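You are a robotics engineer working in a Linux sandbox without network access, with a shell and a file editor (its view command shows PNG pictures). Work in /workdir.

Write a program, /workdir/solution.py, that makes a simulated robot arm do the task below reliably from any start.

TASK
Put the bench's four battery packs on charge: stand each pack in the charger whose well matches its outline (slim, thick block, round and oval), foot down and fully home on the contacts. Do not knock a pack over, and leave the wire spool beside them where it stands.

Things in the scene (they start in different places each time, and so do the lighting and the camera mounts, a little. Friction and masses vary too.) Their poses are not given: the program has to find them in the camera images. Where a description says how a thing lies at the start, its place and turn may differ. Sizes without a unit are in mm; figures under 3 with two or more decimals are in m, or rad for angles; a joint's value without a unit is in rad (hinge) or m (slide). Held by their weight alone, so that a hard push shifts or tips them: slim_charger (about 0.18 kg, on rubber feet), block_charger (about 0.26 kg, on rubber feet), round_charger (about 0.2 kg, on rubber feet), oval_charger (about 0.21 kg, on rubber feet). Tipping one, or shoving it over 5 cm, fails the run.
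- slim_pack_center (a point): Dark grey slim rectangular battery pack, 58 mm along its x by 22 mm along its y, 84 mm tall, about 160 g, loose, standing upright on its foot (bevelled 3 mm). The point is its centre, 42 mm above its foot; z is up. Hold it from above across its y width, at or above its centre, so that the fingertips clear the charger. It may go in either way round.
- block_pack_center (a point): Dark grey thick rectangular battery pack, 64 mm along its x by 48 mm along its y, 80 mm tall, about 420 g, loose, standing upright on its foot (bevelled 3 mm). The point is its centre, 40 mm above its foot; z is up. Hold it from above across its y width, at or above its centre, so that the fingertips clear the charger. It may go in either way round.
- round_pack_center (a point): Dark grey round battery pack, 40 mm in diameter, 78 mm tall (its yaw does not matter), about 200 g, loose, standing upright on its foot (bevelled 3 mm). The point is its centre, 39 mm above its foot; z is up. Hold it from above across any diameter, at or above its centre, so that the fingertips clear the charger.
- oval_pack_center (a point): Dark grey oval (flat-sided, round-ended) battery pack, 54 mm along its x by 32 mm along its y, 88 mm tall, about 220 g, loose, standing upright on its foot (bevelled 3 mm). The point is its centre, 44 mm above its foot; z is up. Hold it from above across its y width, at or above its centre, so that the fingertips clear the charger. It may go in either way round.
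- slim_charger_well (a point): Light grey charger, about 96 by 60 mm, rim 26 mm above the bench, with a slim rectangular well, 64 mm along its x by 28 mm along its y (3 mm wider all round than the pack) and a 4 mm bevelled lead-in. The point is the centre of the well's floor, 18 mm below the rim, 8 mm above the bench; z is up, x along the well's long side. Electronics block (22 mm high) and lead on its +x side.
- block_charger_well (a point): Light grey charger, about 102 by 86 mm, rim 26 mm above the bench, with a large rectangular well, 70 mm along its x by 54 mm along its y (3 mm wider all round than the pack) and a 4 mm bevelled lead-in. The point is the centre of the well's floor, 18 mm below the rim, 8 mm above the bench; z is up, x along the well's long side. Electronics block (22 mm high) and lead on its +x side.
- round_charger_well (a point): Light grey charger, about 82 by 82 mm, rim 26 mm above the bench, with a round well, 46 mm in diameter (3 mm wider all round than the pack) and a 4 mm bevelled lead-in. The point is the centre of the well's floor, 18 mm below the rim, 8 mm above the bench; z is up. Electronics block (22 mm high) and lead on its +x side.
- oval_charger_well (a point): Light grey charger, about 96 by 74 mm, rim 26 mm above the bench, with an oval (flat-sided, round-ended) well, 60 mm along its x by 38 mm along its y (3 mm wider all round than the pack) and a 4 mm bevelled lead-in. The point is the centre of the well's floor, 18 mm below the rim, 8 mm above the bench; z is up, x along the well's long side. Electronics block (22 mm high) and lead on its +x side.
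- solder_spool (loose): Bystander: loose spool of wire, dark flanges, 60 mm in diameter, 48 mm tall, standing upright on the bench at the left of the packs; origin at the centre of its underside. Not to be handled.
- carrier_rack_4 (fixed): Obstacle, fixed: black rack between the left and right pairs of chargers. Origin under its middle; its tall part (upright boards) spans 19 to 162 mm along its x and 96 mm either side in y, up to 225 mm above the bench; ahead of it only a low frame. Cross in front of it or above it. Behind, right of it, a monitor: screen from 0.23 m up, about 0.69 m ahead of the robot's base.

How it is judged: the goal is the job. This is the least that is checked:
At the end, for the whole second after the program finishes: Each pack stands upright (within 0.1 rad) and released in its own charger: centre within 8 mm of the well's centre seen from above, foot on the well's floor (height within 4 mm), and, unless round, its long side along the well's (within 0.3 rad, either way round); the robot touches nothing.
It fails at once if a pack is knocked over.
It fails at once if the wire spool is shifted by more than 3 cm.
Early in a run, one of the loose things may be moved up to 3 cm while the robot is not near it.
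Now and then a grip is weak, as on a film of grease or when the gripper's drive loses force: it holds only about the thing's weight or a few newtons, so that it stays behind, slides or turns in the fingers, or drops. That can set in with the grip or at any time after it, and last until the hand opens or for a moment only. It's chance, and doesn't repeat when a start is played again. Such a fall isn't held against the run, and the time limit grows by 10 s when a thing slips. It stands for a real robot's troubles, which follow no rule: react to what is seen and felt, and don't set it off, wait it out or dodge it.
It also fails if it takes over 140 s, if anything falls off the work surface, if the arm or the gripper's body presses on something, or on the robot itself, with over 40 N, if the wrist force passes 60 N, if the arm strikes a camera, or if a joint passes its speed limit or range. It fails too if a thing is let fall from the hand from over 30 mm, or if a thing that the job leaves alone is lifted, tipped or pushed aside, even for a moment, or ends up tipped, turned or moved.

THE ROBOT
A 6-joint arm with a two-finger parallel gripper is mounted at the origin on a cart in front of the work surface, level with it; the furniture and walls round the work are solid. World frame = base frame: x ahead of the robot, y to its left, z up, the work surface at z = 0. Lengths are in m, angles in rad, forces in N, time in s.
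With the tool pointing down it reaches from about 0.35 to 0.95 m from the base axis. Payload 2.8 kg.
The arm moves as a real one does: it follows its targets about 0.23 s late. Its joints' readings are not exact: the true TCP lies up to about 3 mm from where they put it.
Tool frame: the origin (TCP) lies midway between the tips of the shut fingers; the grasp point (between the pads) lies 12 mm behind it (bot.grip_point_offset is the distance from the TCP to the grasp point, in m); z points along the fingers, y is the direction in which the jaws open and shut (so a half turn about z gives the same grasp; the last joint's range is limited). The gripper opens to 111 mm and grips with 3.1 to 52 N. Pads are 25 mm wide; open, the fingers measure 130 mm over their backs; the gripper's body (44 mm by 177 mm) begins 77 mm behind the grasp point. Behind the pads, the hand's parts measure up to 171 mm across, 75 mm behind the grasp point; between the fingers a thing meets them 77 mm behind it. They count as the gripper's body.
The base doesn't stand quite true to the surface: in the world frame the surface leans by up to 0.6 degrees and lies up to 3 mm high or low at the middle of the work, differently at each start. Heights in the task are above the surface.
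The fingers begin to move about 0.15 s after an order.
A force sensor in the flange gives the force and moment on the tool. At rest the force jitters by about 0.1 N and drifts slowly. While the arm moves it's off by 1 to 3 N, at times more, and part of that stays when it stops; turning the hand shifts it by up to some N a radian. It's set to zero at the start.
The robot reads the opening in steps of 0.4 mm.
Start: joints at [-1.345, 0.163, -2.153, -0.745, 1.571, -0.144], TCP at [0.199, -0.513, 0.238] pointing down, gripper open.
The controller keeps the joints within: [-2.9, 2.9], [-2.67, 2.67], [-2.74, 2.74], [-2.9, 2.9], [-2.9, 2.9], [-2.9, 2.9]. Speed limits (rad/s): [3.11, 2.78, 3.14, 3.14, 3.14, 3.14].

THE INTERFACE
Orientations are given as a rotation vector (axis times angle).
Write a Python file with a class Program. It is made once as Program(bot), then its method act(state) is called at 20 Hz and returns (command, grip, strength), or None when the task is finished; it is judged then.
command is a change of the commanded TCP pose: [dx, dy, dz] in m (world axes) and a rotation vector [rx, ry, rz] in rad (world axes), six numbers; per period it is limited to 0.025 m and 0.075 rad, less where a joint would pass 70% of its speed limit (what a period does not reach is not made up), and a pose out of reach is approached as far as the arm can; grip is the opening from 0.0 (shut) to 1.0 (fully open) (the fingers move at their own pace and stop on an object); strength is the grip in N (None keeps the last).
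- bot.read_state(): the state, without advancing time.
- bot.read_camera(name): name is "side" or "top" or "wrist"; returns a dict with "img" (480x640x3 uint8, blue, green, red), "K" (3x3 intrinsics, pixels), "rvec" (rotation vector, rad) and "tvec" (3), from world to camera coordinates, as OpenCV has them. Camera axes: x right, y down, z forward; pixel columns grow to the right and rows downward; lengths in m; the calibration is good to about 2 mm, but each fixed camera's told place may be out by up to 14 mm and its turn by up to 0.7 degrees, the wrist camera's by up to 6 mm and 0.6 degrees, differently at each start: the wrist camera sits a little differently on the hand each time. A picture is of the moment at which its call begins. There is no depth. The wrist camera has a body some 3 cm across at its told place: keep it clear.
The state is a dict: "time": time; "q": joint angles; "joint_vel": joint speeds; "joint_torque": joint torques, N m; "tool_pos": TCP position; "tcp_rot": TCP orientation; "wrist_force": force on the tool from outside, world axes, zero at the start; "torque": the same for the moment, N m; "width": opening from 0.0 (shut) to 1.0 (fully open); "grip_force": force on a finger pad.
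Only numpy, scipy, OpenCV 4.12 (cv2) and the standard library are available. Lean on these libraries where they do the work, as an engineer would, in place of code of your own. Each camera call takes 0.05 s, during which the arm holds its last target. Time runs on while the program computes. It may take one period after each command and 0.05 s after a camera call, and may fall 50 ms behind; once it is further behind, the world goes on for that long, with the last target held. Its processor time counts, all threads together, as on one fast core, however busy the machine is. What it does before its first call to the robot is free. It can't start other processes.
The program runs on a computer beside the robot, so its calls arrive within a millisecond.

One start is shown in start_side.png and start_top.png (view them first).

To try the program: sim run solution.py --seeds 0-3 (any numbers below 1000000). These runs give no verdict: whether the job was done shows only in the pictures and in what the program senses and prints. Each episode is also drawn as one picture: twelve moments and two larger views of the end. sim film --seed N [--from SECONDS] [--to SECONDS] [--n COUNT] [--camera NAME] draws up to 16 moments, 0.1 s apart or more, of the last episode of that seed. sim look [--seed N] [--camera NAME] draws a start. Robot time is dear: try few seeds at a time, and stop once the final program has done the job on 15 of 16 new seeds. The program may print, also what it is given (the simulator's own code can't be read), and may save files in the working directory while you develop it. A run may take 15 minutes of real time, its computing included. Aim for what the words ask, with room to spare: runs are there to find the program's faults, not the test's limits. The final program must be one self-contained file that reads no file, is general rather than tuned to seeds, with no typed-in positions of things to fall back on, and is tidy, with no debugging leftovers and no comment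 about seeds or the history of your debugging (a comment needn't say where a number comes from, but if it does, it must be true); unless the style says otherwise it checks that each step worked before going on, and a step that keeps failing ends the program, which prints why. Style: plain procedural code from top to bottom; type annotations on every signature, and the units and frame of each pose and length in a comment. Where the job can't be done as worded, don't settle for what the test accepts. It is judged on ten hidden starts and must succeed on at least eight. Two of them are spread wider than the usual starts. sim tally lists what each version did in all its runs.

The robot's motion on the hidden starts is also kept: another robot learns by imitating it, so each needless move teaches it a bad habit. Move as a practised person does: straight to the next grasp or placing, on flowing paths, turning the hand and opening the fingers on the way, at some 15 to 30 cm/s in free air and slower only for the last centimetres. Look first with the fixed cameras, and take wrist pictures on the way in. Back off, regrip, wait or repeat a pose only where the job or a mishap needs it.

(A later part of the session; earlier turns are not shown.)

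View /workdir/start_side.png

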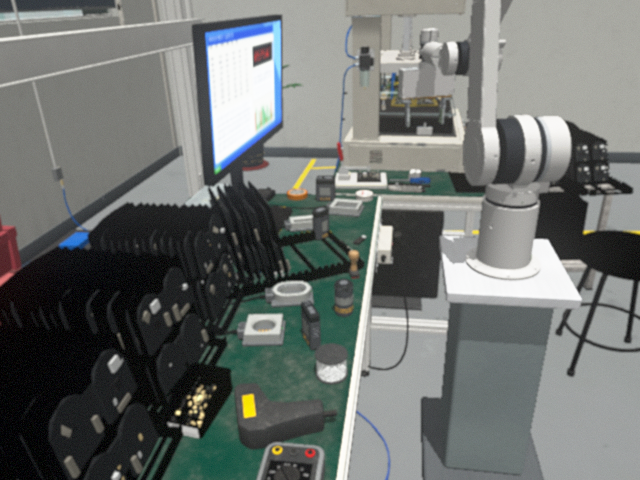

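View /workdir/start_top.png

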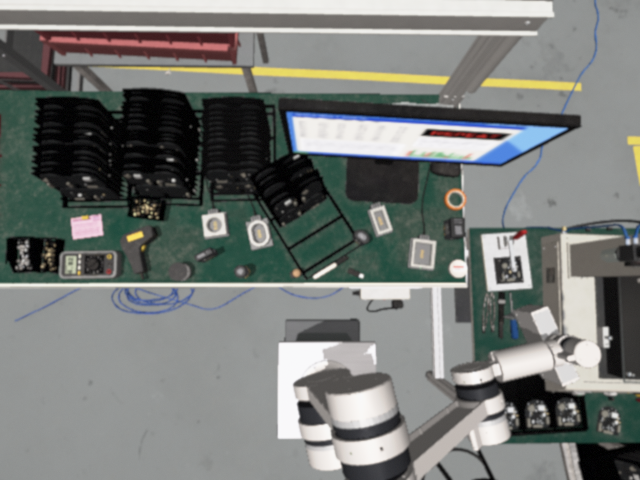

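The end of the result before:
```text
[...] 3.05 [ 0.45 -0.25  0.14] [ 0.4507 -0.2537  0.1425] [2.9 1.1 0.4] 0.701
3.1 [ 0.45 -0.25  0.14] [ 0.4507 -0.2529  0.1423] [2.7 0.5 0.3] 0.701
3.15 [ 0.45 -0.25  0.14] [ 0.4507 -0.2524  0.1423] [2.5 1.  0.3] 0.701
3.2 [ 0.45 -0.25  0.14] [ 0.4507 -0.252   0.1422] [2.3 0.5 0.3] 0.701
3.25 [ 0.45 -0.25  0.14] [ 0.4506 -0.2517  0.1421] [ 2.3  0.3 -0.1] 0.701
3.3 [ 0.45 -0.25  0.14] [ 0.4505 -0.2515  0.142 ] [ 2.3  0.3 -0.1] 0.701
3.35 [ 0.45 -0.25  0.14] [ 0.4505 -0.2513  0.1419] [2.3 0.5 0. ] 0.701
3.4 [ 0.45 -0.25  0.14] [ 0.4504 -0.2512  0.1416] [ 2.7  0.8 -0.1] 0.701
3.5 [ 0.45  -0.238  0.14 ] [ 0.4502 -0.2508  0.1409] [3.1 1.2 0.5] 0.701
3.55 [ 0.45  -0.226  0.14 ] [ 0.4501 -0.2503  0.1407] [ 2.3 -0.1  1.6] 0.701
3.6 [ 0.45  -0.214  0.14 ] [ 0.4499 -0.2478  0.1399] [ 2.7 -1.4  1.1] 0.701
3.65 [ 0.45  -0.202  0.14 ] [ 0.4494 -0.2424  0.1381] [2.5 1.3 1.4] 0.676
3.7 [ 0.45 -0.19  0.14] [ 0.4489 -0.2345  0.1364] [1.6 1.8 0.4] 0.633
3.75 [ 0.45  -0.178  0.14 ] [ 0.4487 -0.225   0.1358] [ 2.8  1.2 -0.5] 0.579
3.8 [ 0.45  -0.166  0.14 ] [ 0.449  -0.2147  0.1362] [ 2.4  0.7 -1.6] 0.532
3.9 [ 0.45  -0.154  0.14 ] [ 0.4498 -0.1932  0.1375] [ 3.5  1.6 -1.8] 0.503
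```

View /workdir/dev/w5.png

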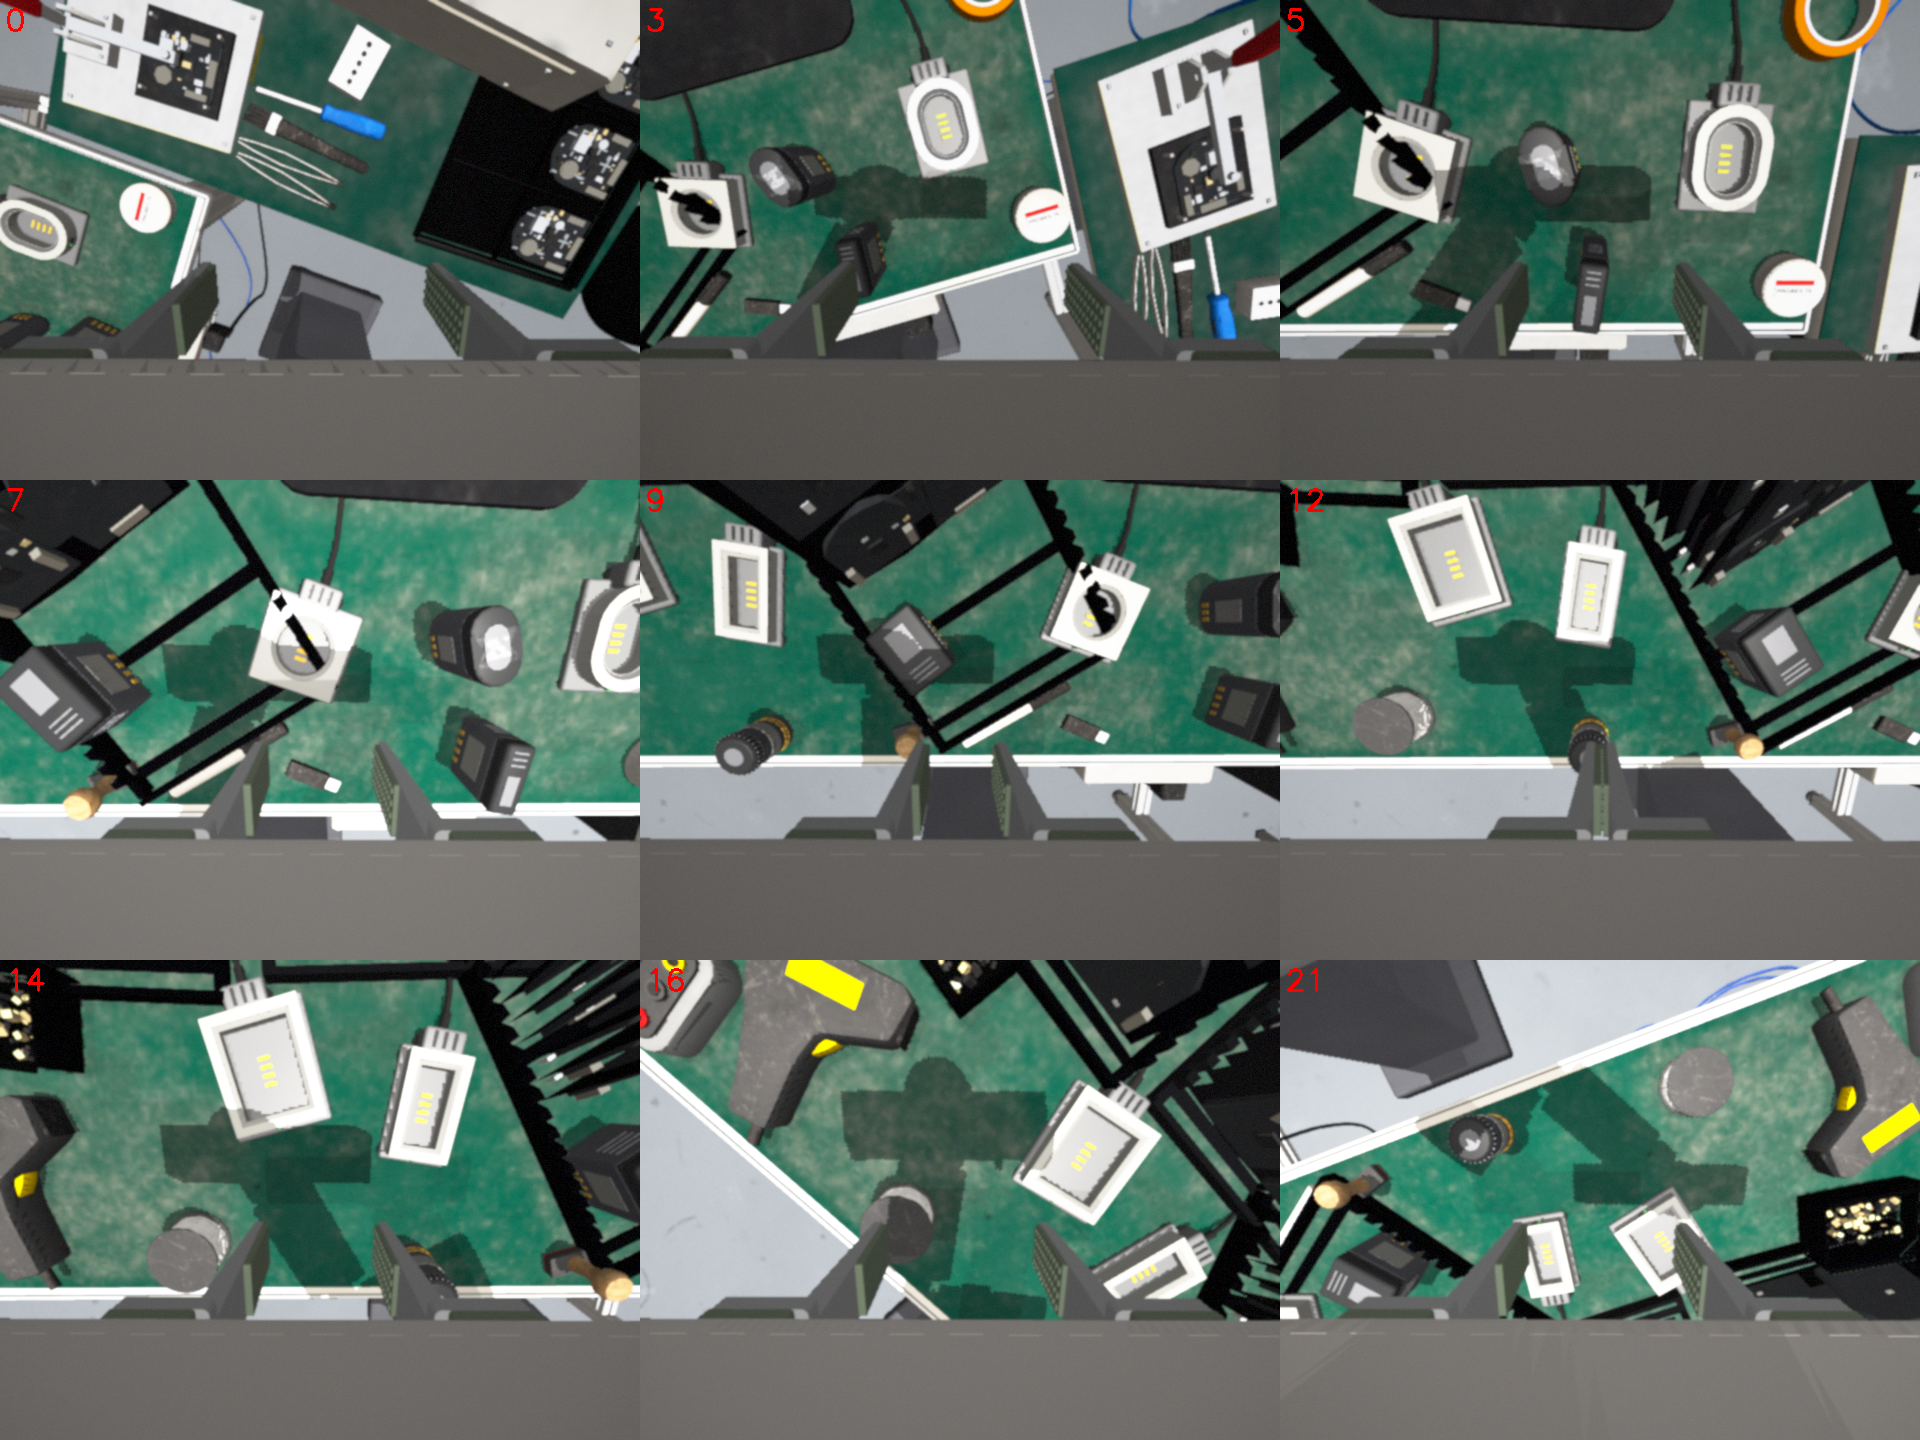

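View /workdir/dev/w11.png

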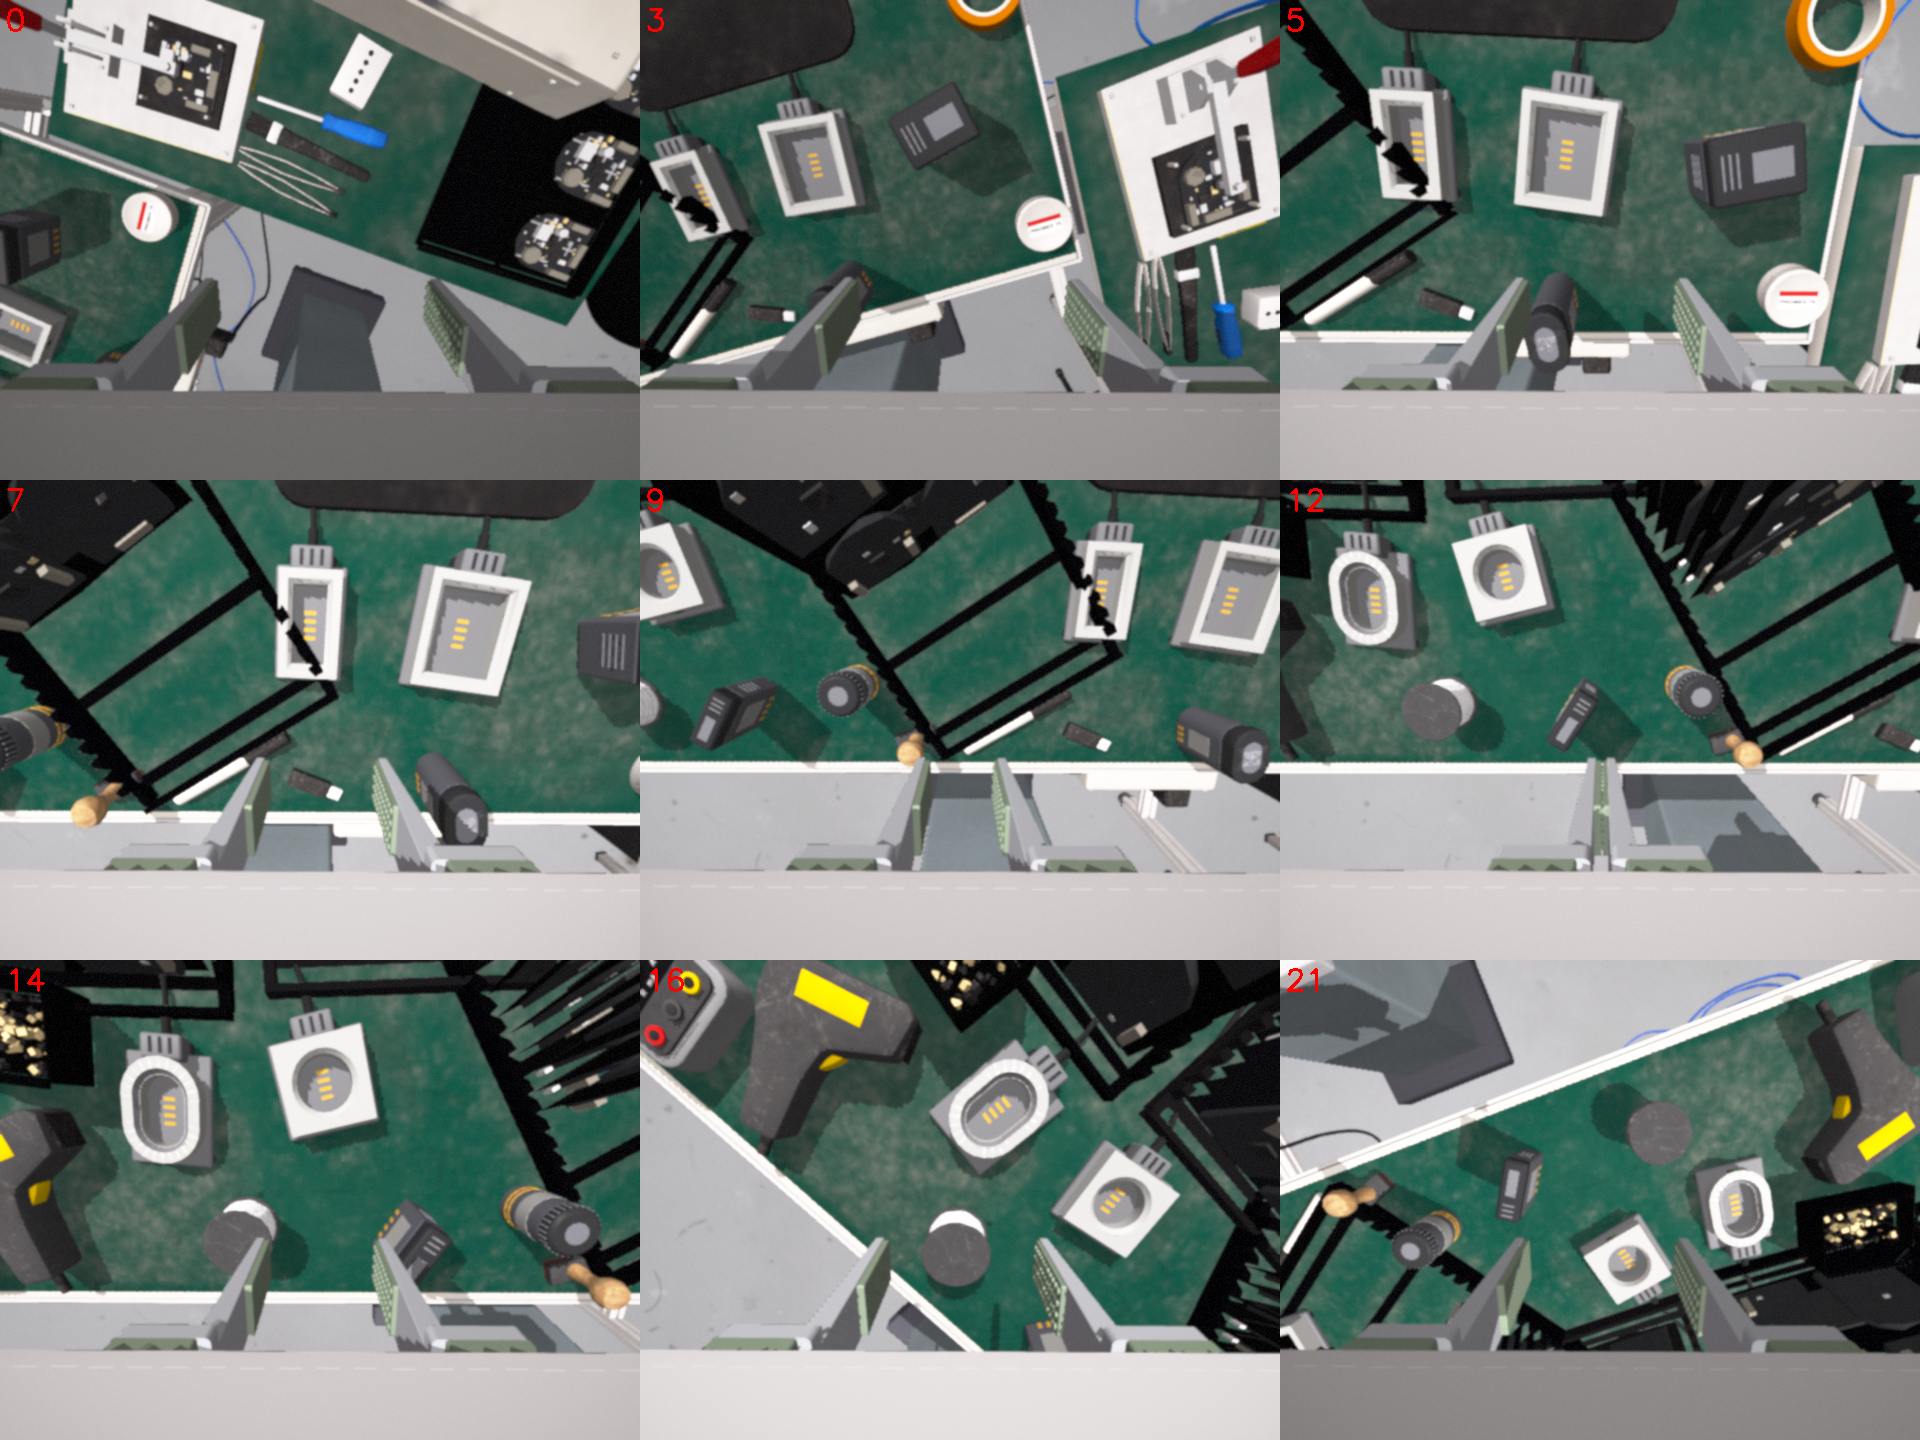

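```bash
cd /workdir; cat > dev/z.py <<'E'
import pickle,cv2,numpy as np
from scipy.spatial.transform import Rotation as Ro
D={s:pickle.load(open(f'dev/sv{s}.pkl','rb')) for s in (5,11)}
def crop(s,i,u,v,r=70):
    im=D[s][1][i][1]['img']; im=cv2.getRectSubPix(im,(2*r,2*r),(u,v))
    return cv2.resize((255*(im/255.)**.7).astype('u1'),(480,480),interpolation=cv2.INTER_CUBIC)
L=[(5,7,70,215,80),(5,7,475,165),(5,7,490,280),(5,9,110,262),(11,14,555,260),(11,5,265,320),(11,12,295,232),(11,5,465,165),(11,14,168,145,80),(11,14,325,115,80),(11,5,285,145,80),(5,14,425,135,80)]
ims=[crop(*l) for l in L]
cv2.imwrite('dev/z.png',np.vstack([np.hstack(ims[i:i+4]) for i in (0,4,8)]))
ims=[cv2.resize(D[s][1][0][1]['img'][240:420],None,fx=2.5,fy=2.5,interpolation=cv2.INTER_CUBIC) for s in (5,11)]+[cv2.resize(D[s][1][12][1]['img'][240:420],None,fx=2.5,fy=2.5,interpolation=cv2.INTER_CUBIC) for s in (5,11)]
cv2.imwrite('dev/z2.png',np.vstack(ims))
for s in D:
  for i in (0,4,10,21):
    st,c=D[s][1][i]; R=Ro.from_rotvec(c['rvec']).as_matrix(); T=Ro.from_rotvec(st['tcp_rot']).as_matrix()
    print(s,i,(T.T@(-R.T@c['tvec']-st['tool_pos'])).round(4),Ro.from_matrix(T.T@R.T).as_rotvec().round(4),c['K'].ravel()[[0,2,5]])
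ims=[cv2.resize(np.vstack([pickle.load(open(f'dev/s{s}.pkl','rb'))['wrist']['img'][240:420]]),None,fx=1,fy=1) for s in range(12)]
cv2.imwrite('dev/z3.png',np.vstack([np.hstack(ims[i:i+3]) for i in (0,3,6,9)]))
E
python3 dev/z.py
```

View /workdir/dev/z.png

View /workdir/dev/z2.png

View /workdir/dev/z3.png

View /workdir/pics/film_14_11.png

```text
5 0 [ 0.0769  0.0006 -0.1636] [-0.2157 -0.2147  1.5598] [330.46908131 318.815643   237.31264982]
5 4 [ 0.0769  0.0006 -0.1636] [-0.2157 -0.2146  1.5598] [330.46908131 318.815643   237.31264982]
5 10 [ 0.0769  0.0006 -0.1636] [-0.2156 -0.2146  1.5597] [330.46908131 318.815643   237.31264982]
5 21 [ 0.0769  0.0006 -0.1636] [-0.2157 -0.2146  1.5598] [330.46908131 318.815643   237.31264982]
11 0 [ 0.0769  0.0006 -0.1636] [-0.2156 -0.2146  1.5598] [330.46908131 318.815643   237.31264982]
11 4 [ 0.0769  0.0006 -0.1636] [-0.2156 -0.2146  1.5598] [330.46908131 318.815643   237.31264982]
11 10 [ 0.0769  0.0006 -0.1636] [-0.2156 -0.2146  1.5597] [330.46908131 318.815643   237.31264982]
11 21 [ 0.0769  0.0006 -0.1636] [-0.2156 -0.2147  1.5598] [330.46908131 318.815643   237.31264982]
```

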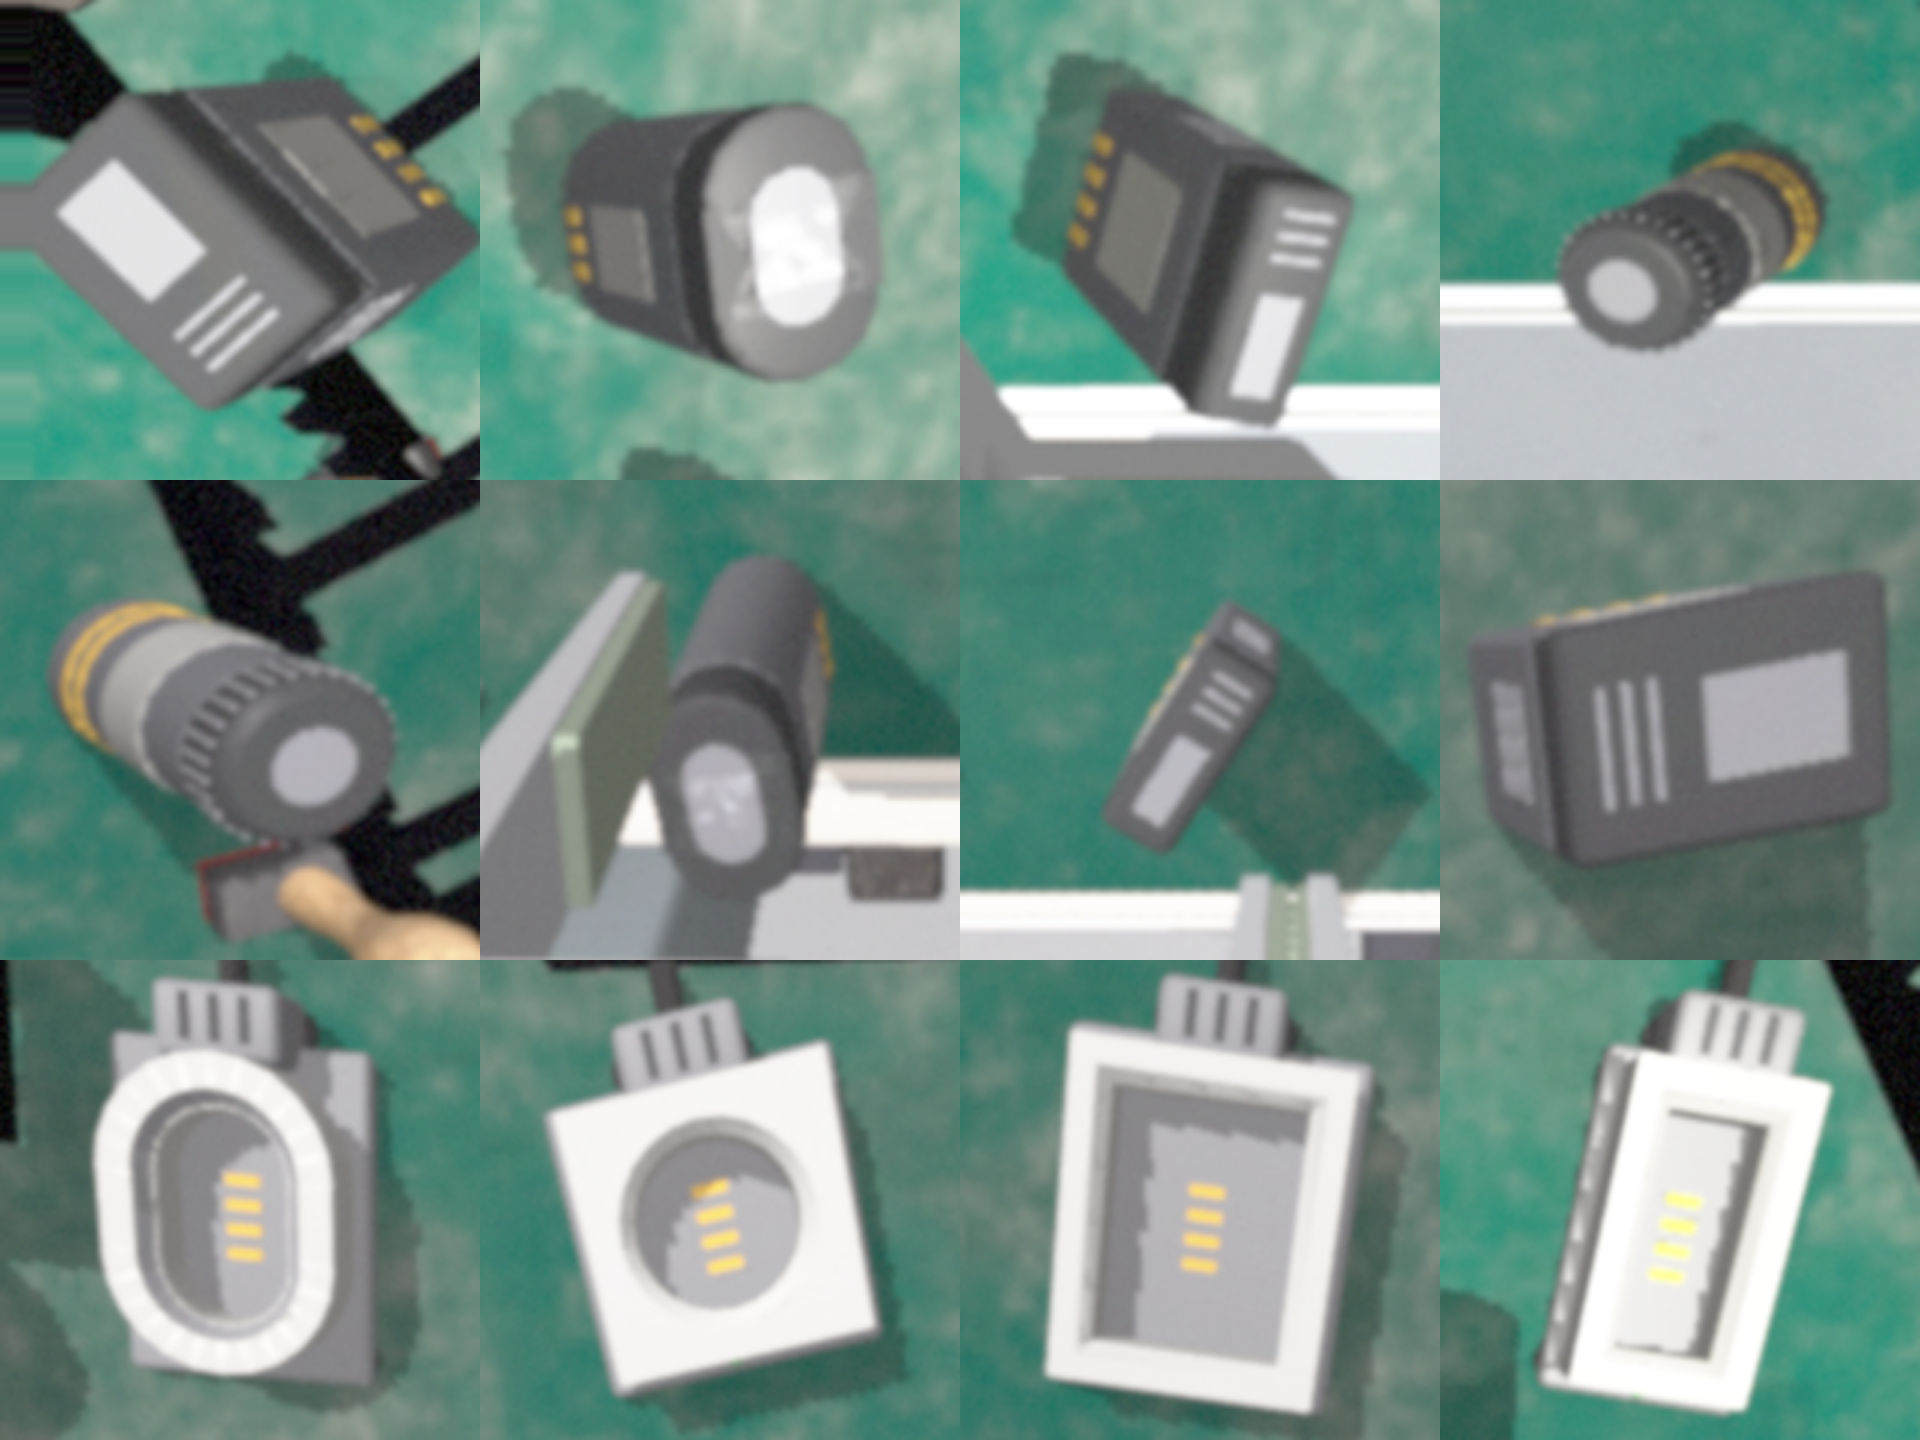

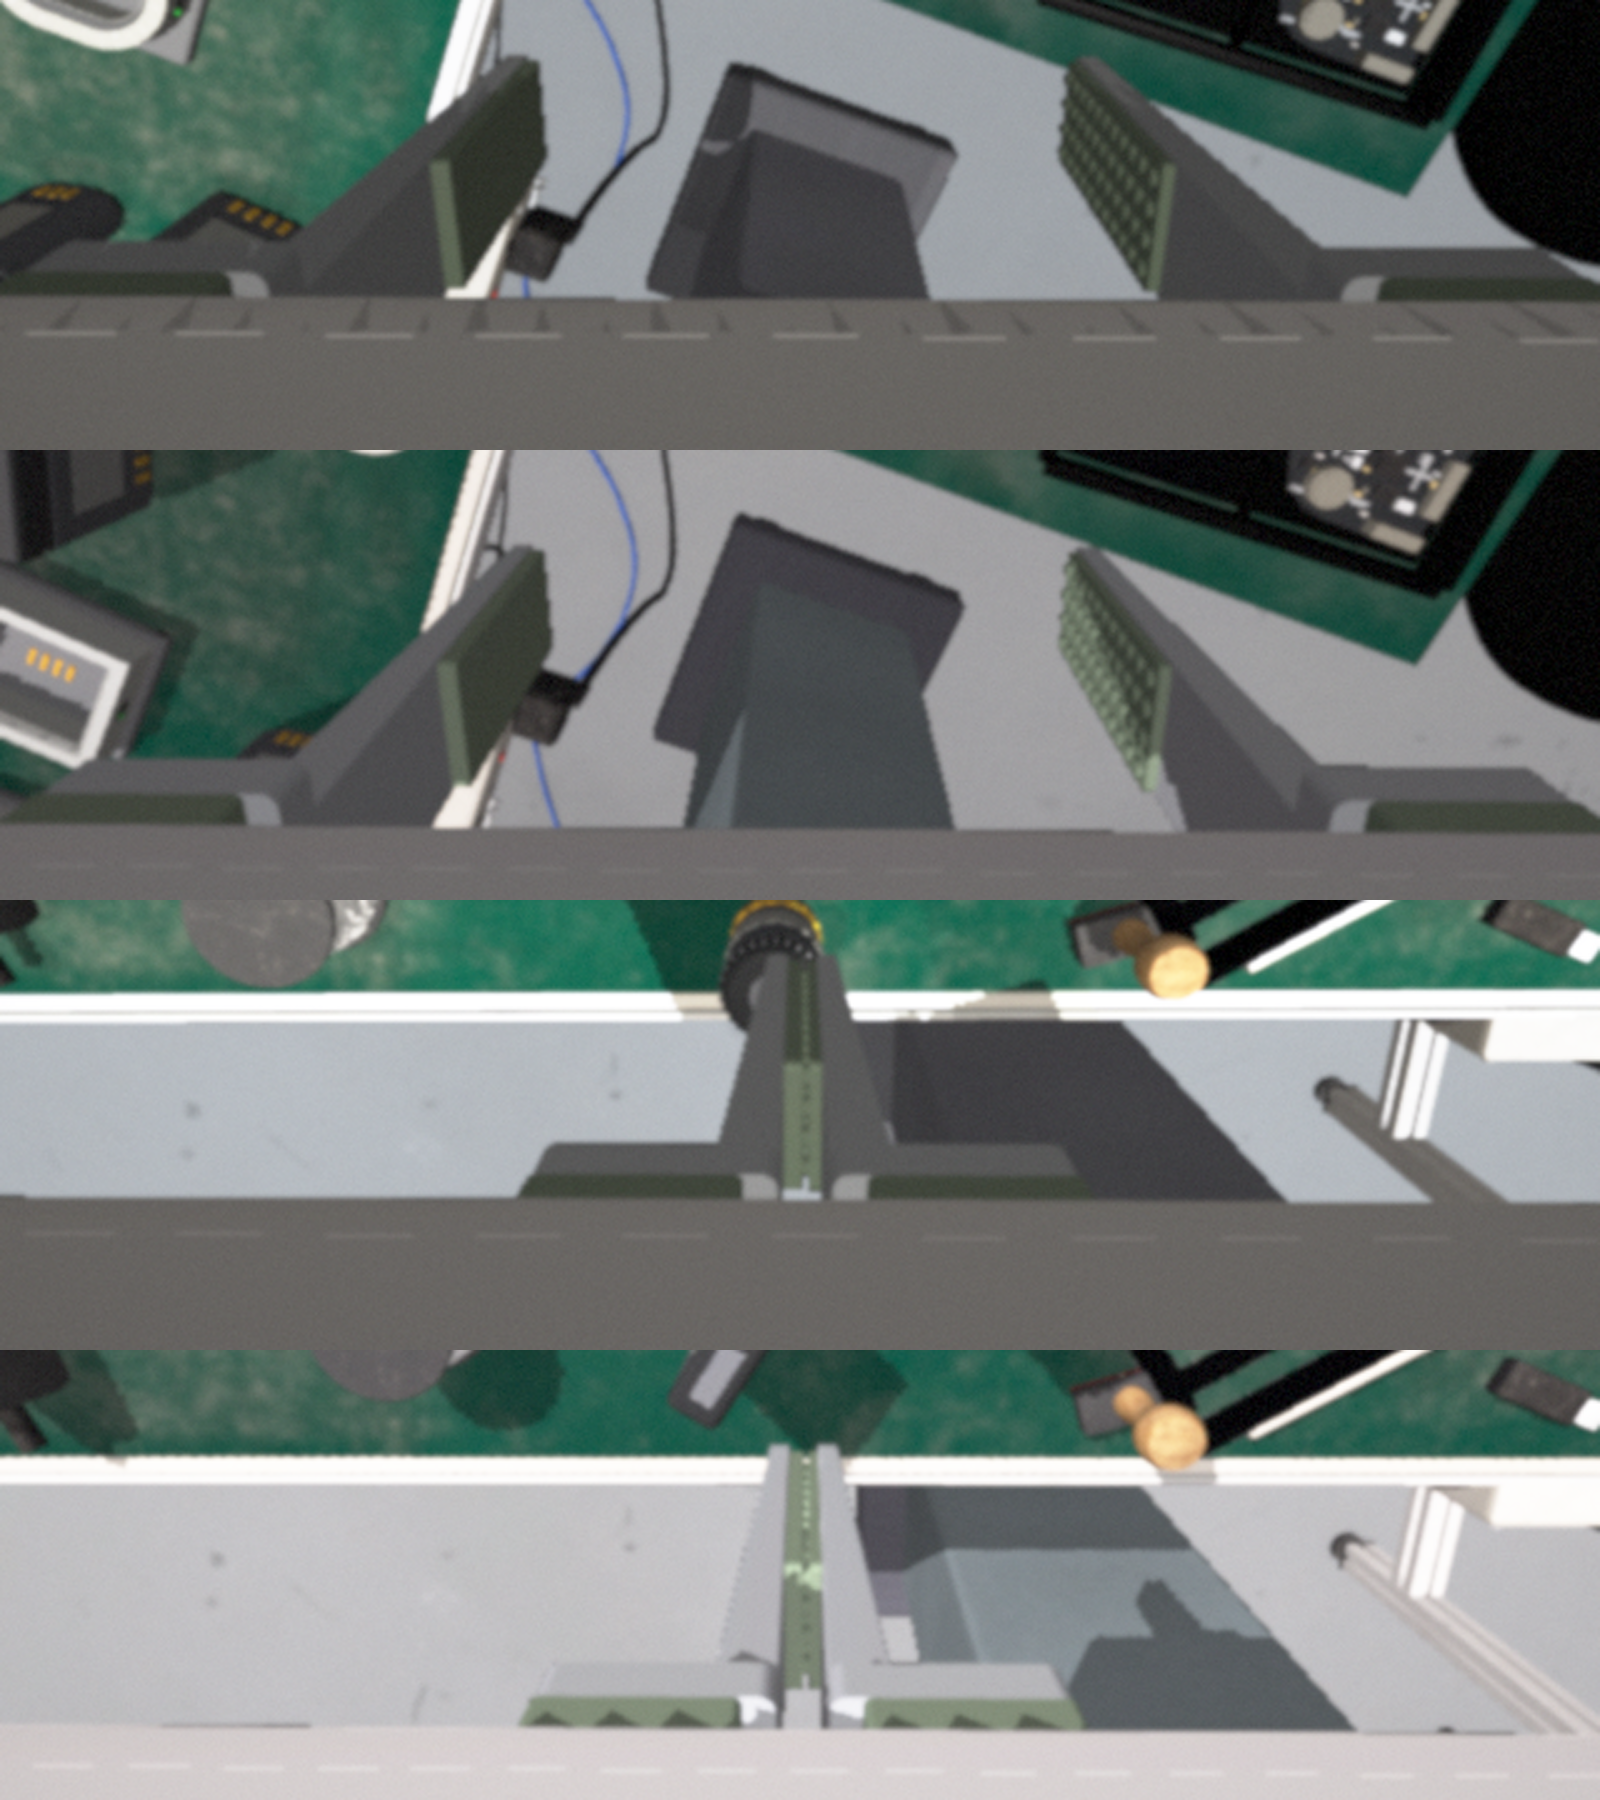

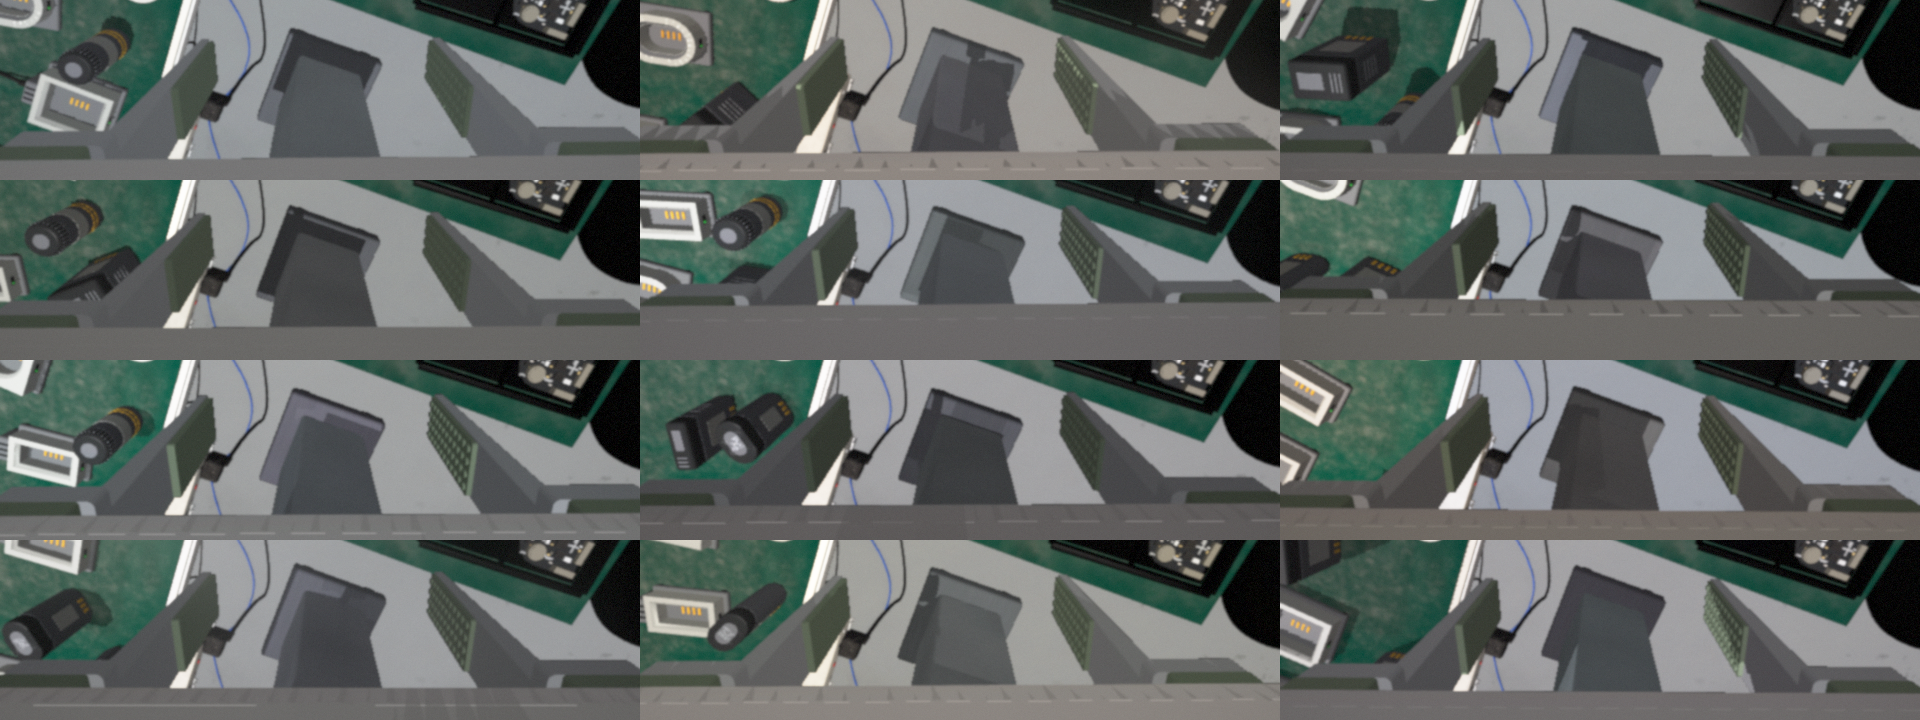

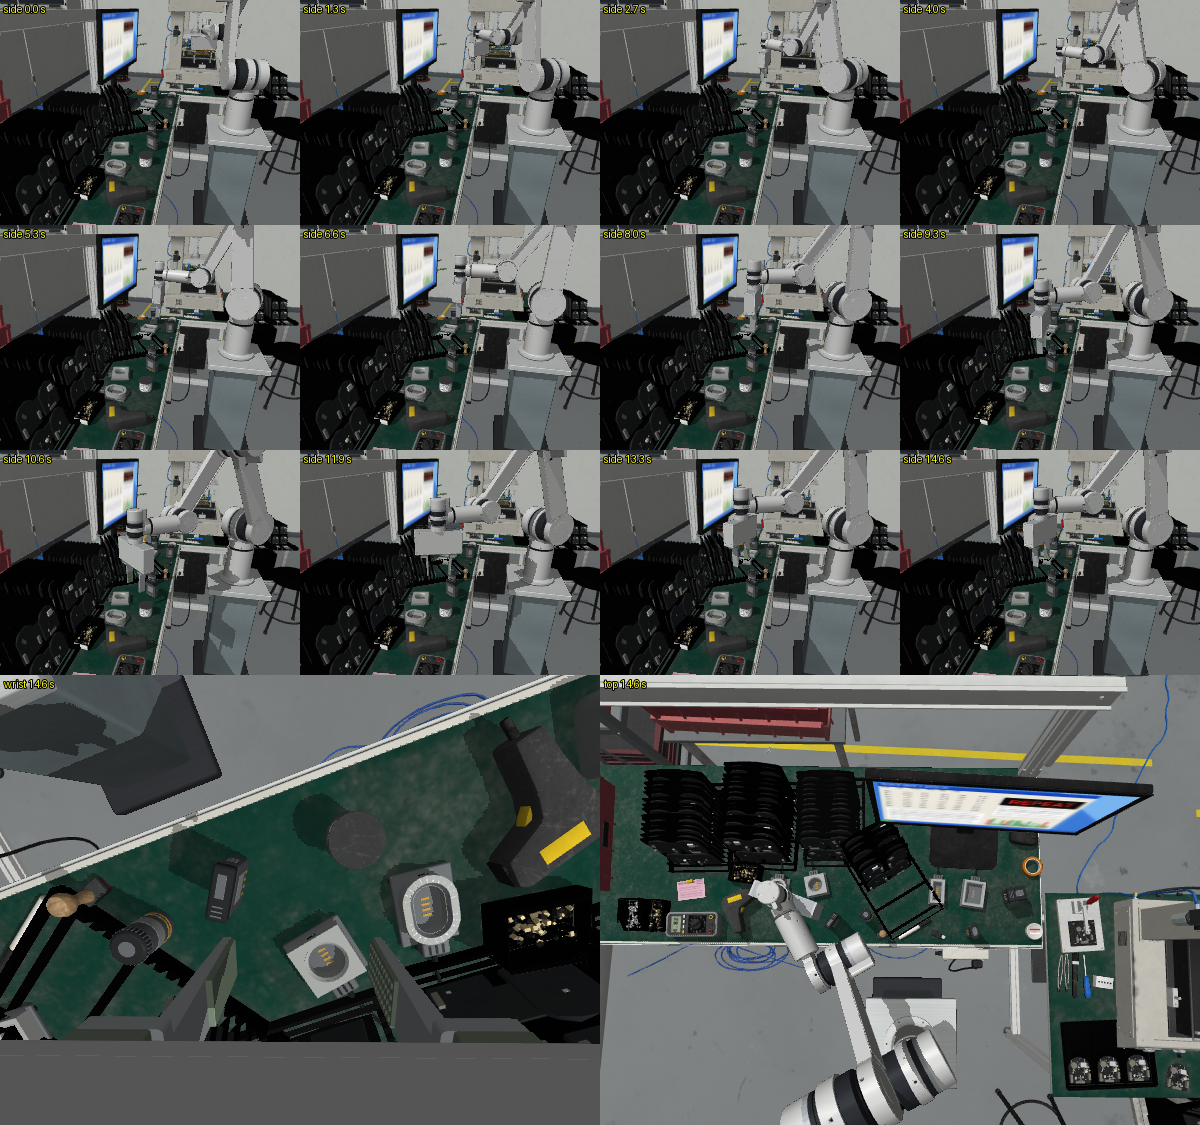

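```bash
cd /workdir; cat > dev/z.py <<'E'
import pickle,cv2,numpy as np
from scipy.spatial.transform import Rotation as Ro
top,pics,log=pickle.load(open('dev/sv5.pkl','rb'))
def P(c): return np.array(c['K'])@np.c_[Ro.from_rotvec(c['rvec']).as_matrix(),c['tvec']]
def g(im,e=.45): return (255*(im/255.)**e).astype('u1')
def pr(c,X):
    h=np.c_[X,np.ones(len(X))]@P(c).T; return h[:,:2]/h[:,2:]
sift=cv2.SIFT_create(contrastThreshold=.02)
m=np.zeros((480,640),'u1');m[:255]=1
F=[sift.detectAndCompute(g(c['img']),m) for _,c in pics]
pts=[]
for i in range(len(pics)):
  for j in range(i+1,min(i+4,len(pics))):
    ms=[a for a,b in cv2.BFMatcher().knnMatch(F[i][1],F[j][1],k=2) if a.distance<.7*b.distance]
    if len(ms)<3: continue
    a=np.array([F[i][0][k.queryIdx].pt for k in ms]);b=np.array([F[j][0][k.trainIdx].pt for k in ms])
    ci,cj=[-Ro.from_rotvec(pics[k][1]['rvec']).inv().apply(pics[k][1]['tvec']) for k in(i,j)]
    if np.linalg.norm(ci-cj)<.04: continue
    X=cv2.triangulatePoints(P(pics[i][1]),P(pics[j][1]),a.T,b.T);X=(X[:3]/X[3]).T
    e=np.linalg.norm(pr(pics[i][1],X)-a,axis=1)
    pts+=list(X[(e<2)&(X[:,2]>.1)&(X[:,0]>.45)])
pts=np.array(pts);print(pts[np.argsort(pts[:,1])].round(3))
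a=cv2.resize(g(top['side']['img'])[0:480,0:400],None,fx=2.5,fy=2.5,interpolation=cv2.INTER_CUBIC)
b=cv2.resize(g(top['top']['img'])[60:300,80:600],None,fx=3,fy=3,interpolation=cv2.INTER_CUBIC)
for x in (.55,.6,.65,.7):
  for z,col in ((0,(0,255,0)),(.2,(0,0,255))):
    q=pr(top['side'],np.array([[x,-.4,z],[x,.7,z]]))*2.5; cv2.line(a,*q.astype(int).tolist(),col,1)
    q=(pr(top['top'],np.array([[x,-.4,z],[x,.7,z]]))-[80,60])*3; cv2.line(b,*q.astype(int).tolist(),col,1)
cv2.imwrite('dev/z.png',a);cv2.imwrite('dev/z2.png',b)
E
python3 dev/z.py
```

View /workdir/dev/z.png

View /workdir/dev/z2.png

```text
[[0.541 0.017 0.773]
 [0.54  0.018 0.756]
 [0.528 0.085 0.252]
 [0.577 0.102 0.101]
 [0.566 0.123 0.104]
 [0.498 0.138 0.263]
 [0.543 0.187 0.184]
 [0.517 0.275 0.19 ]
 [0.632 0.443 0.124]]
```

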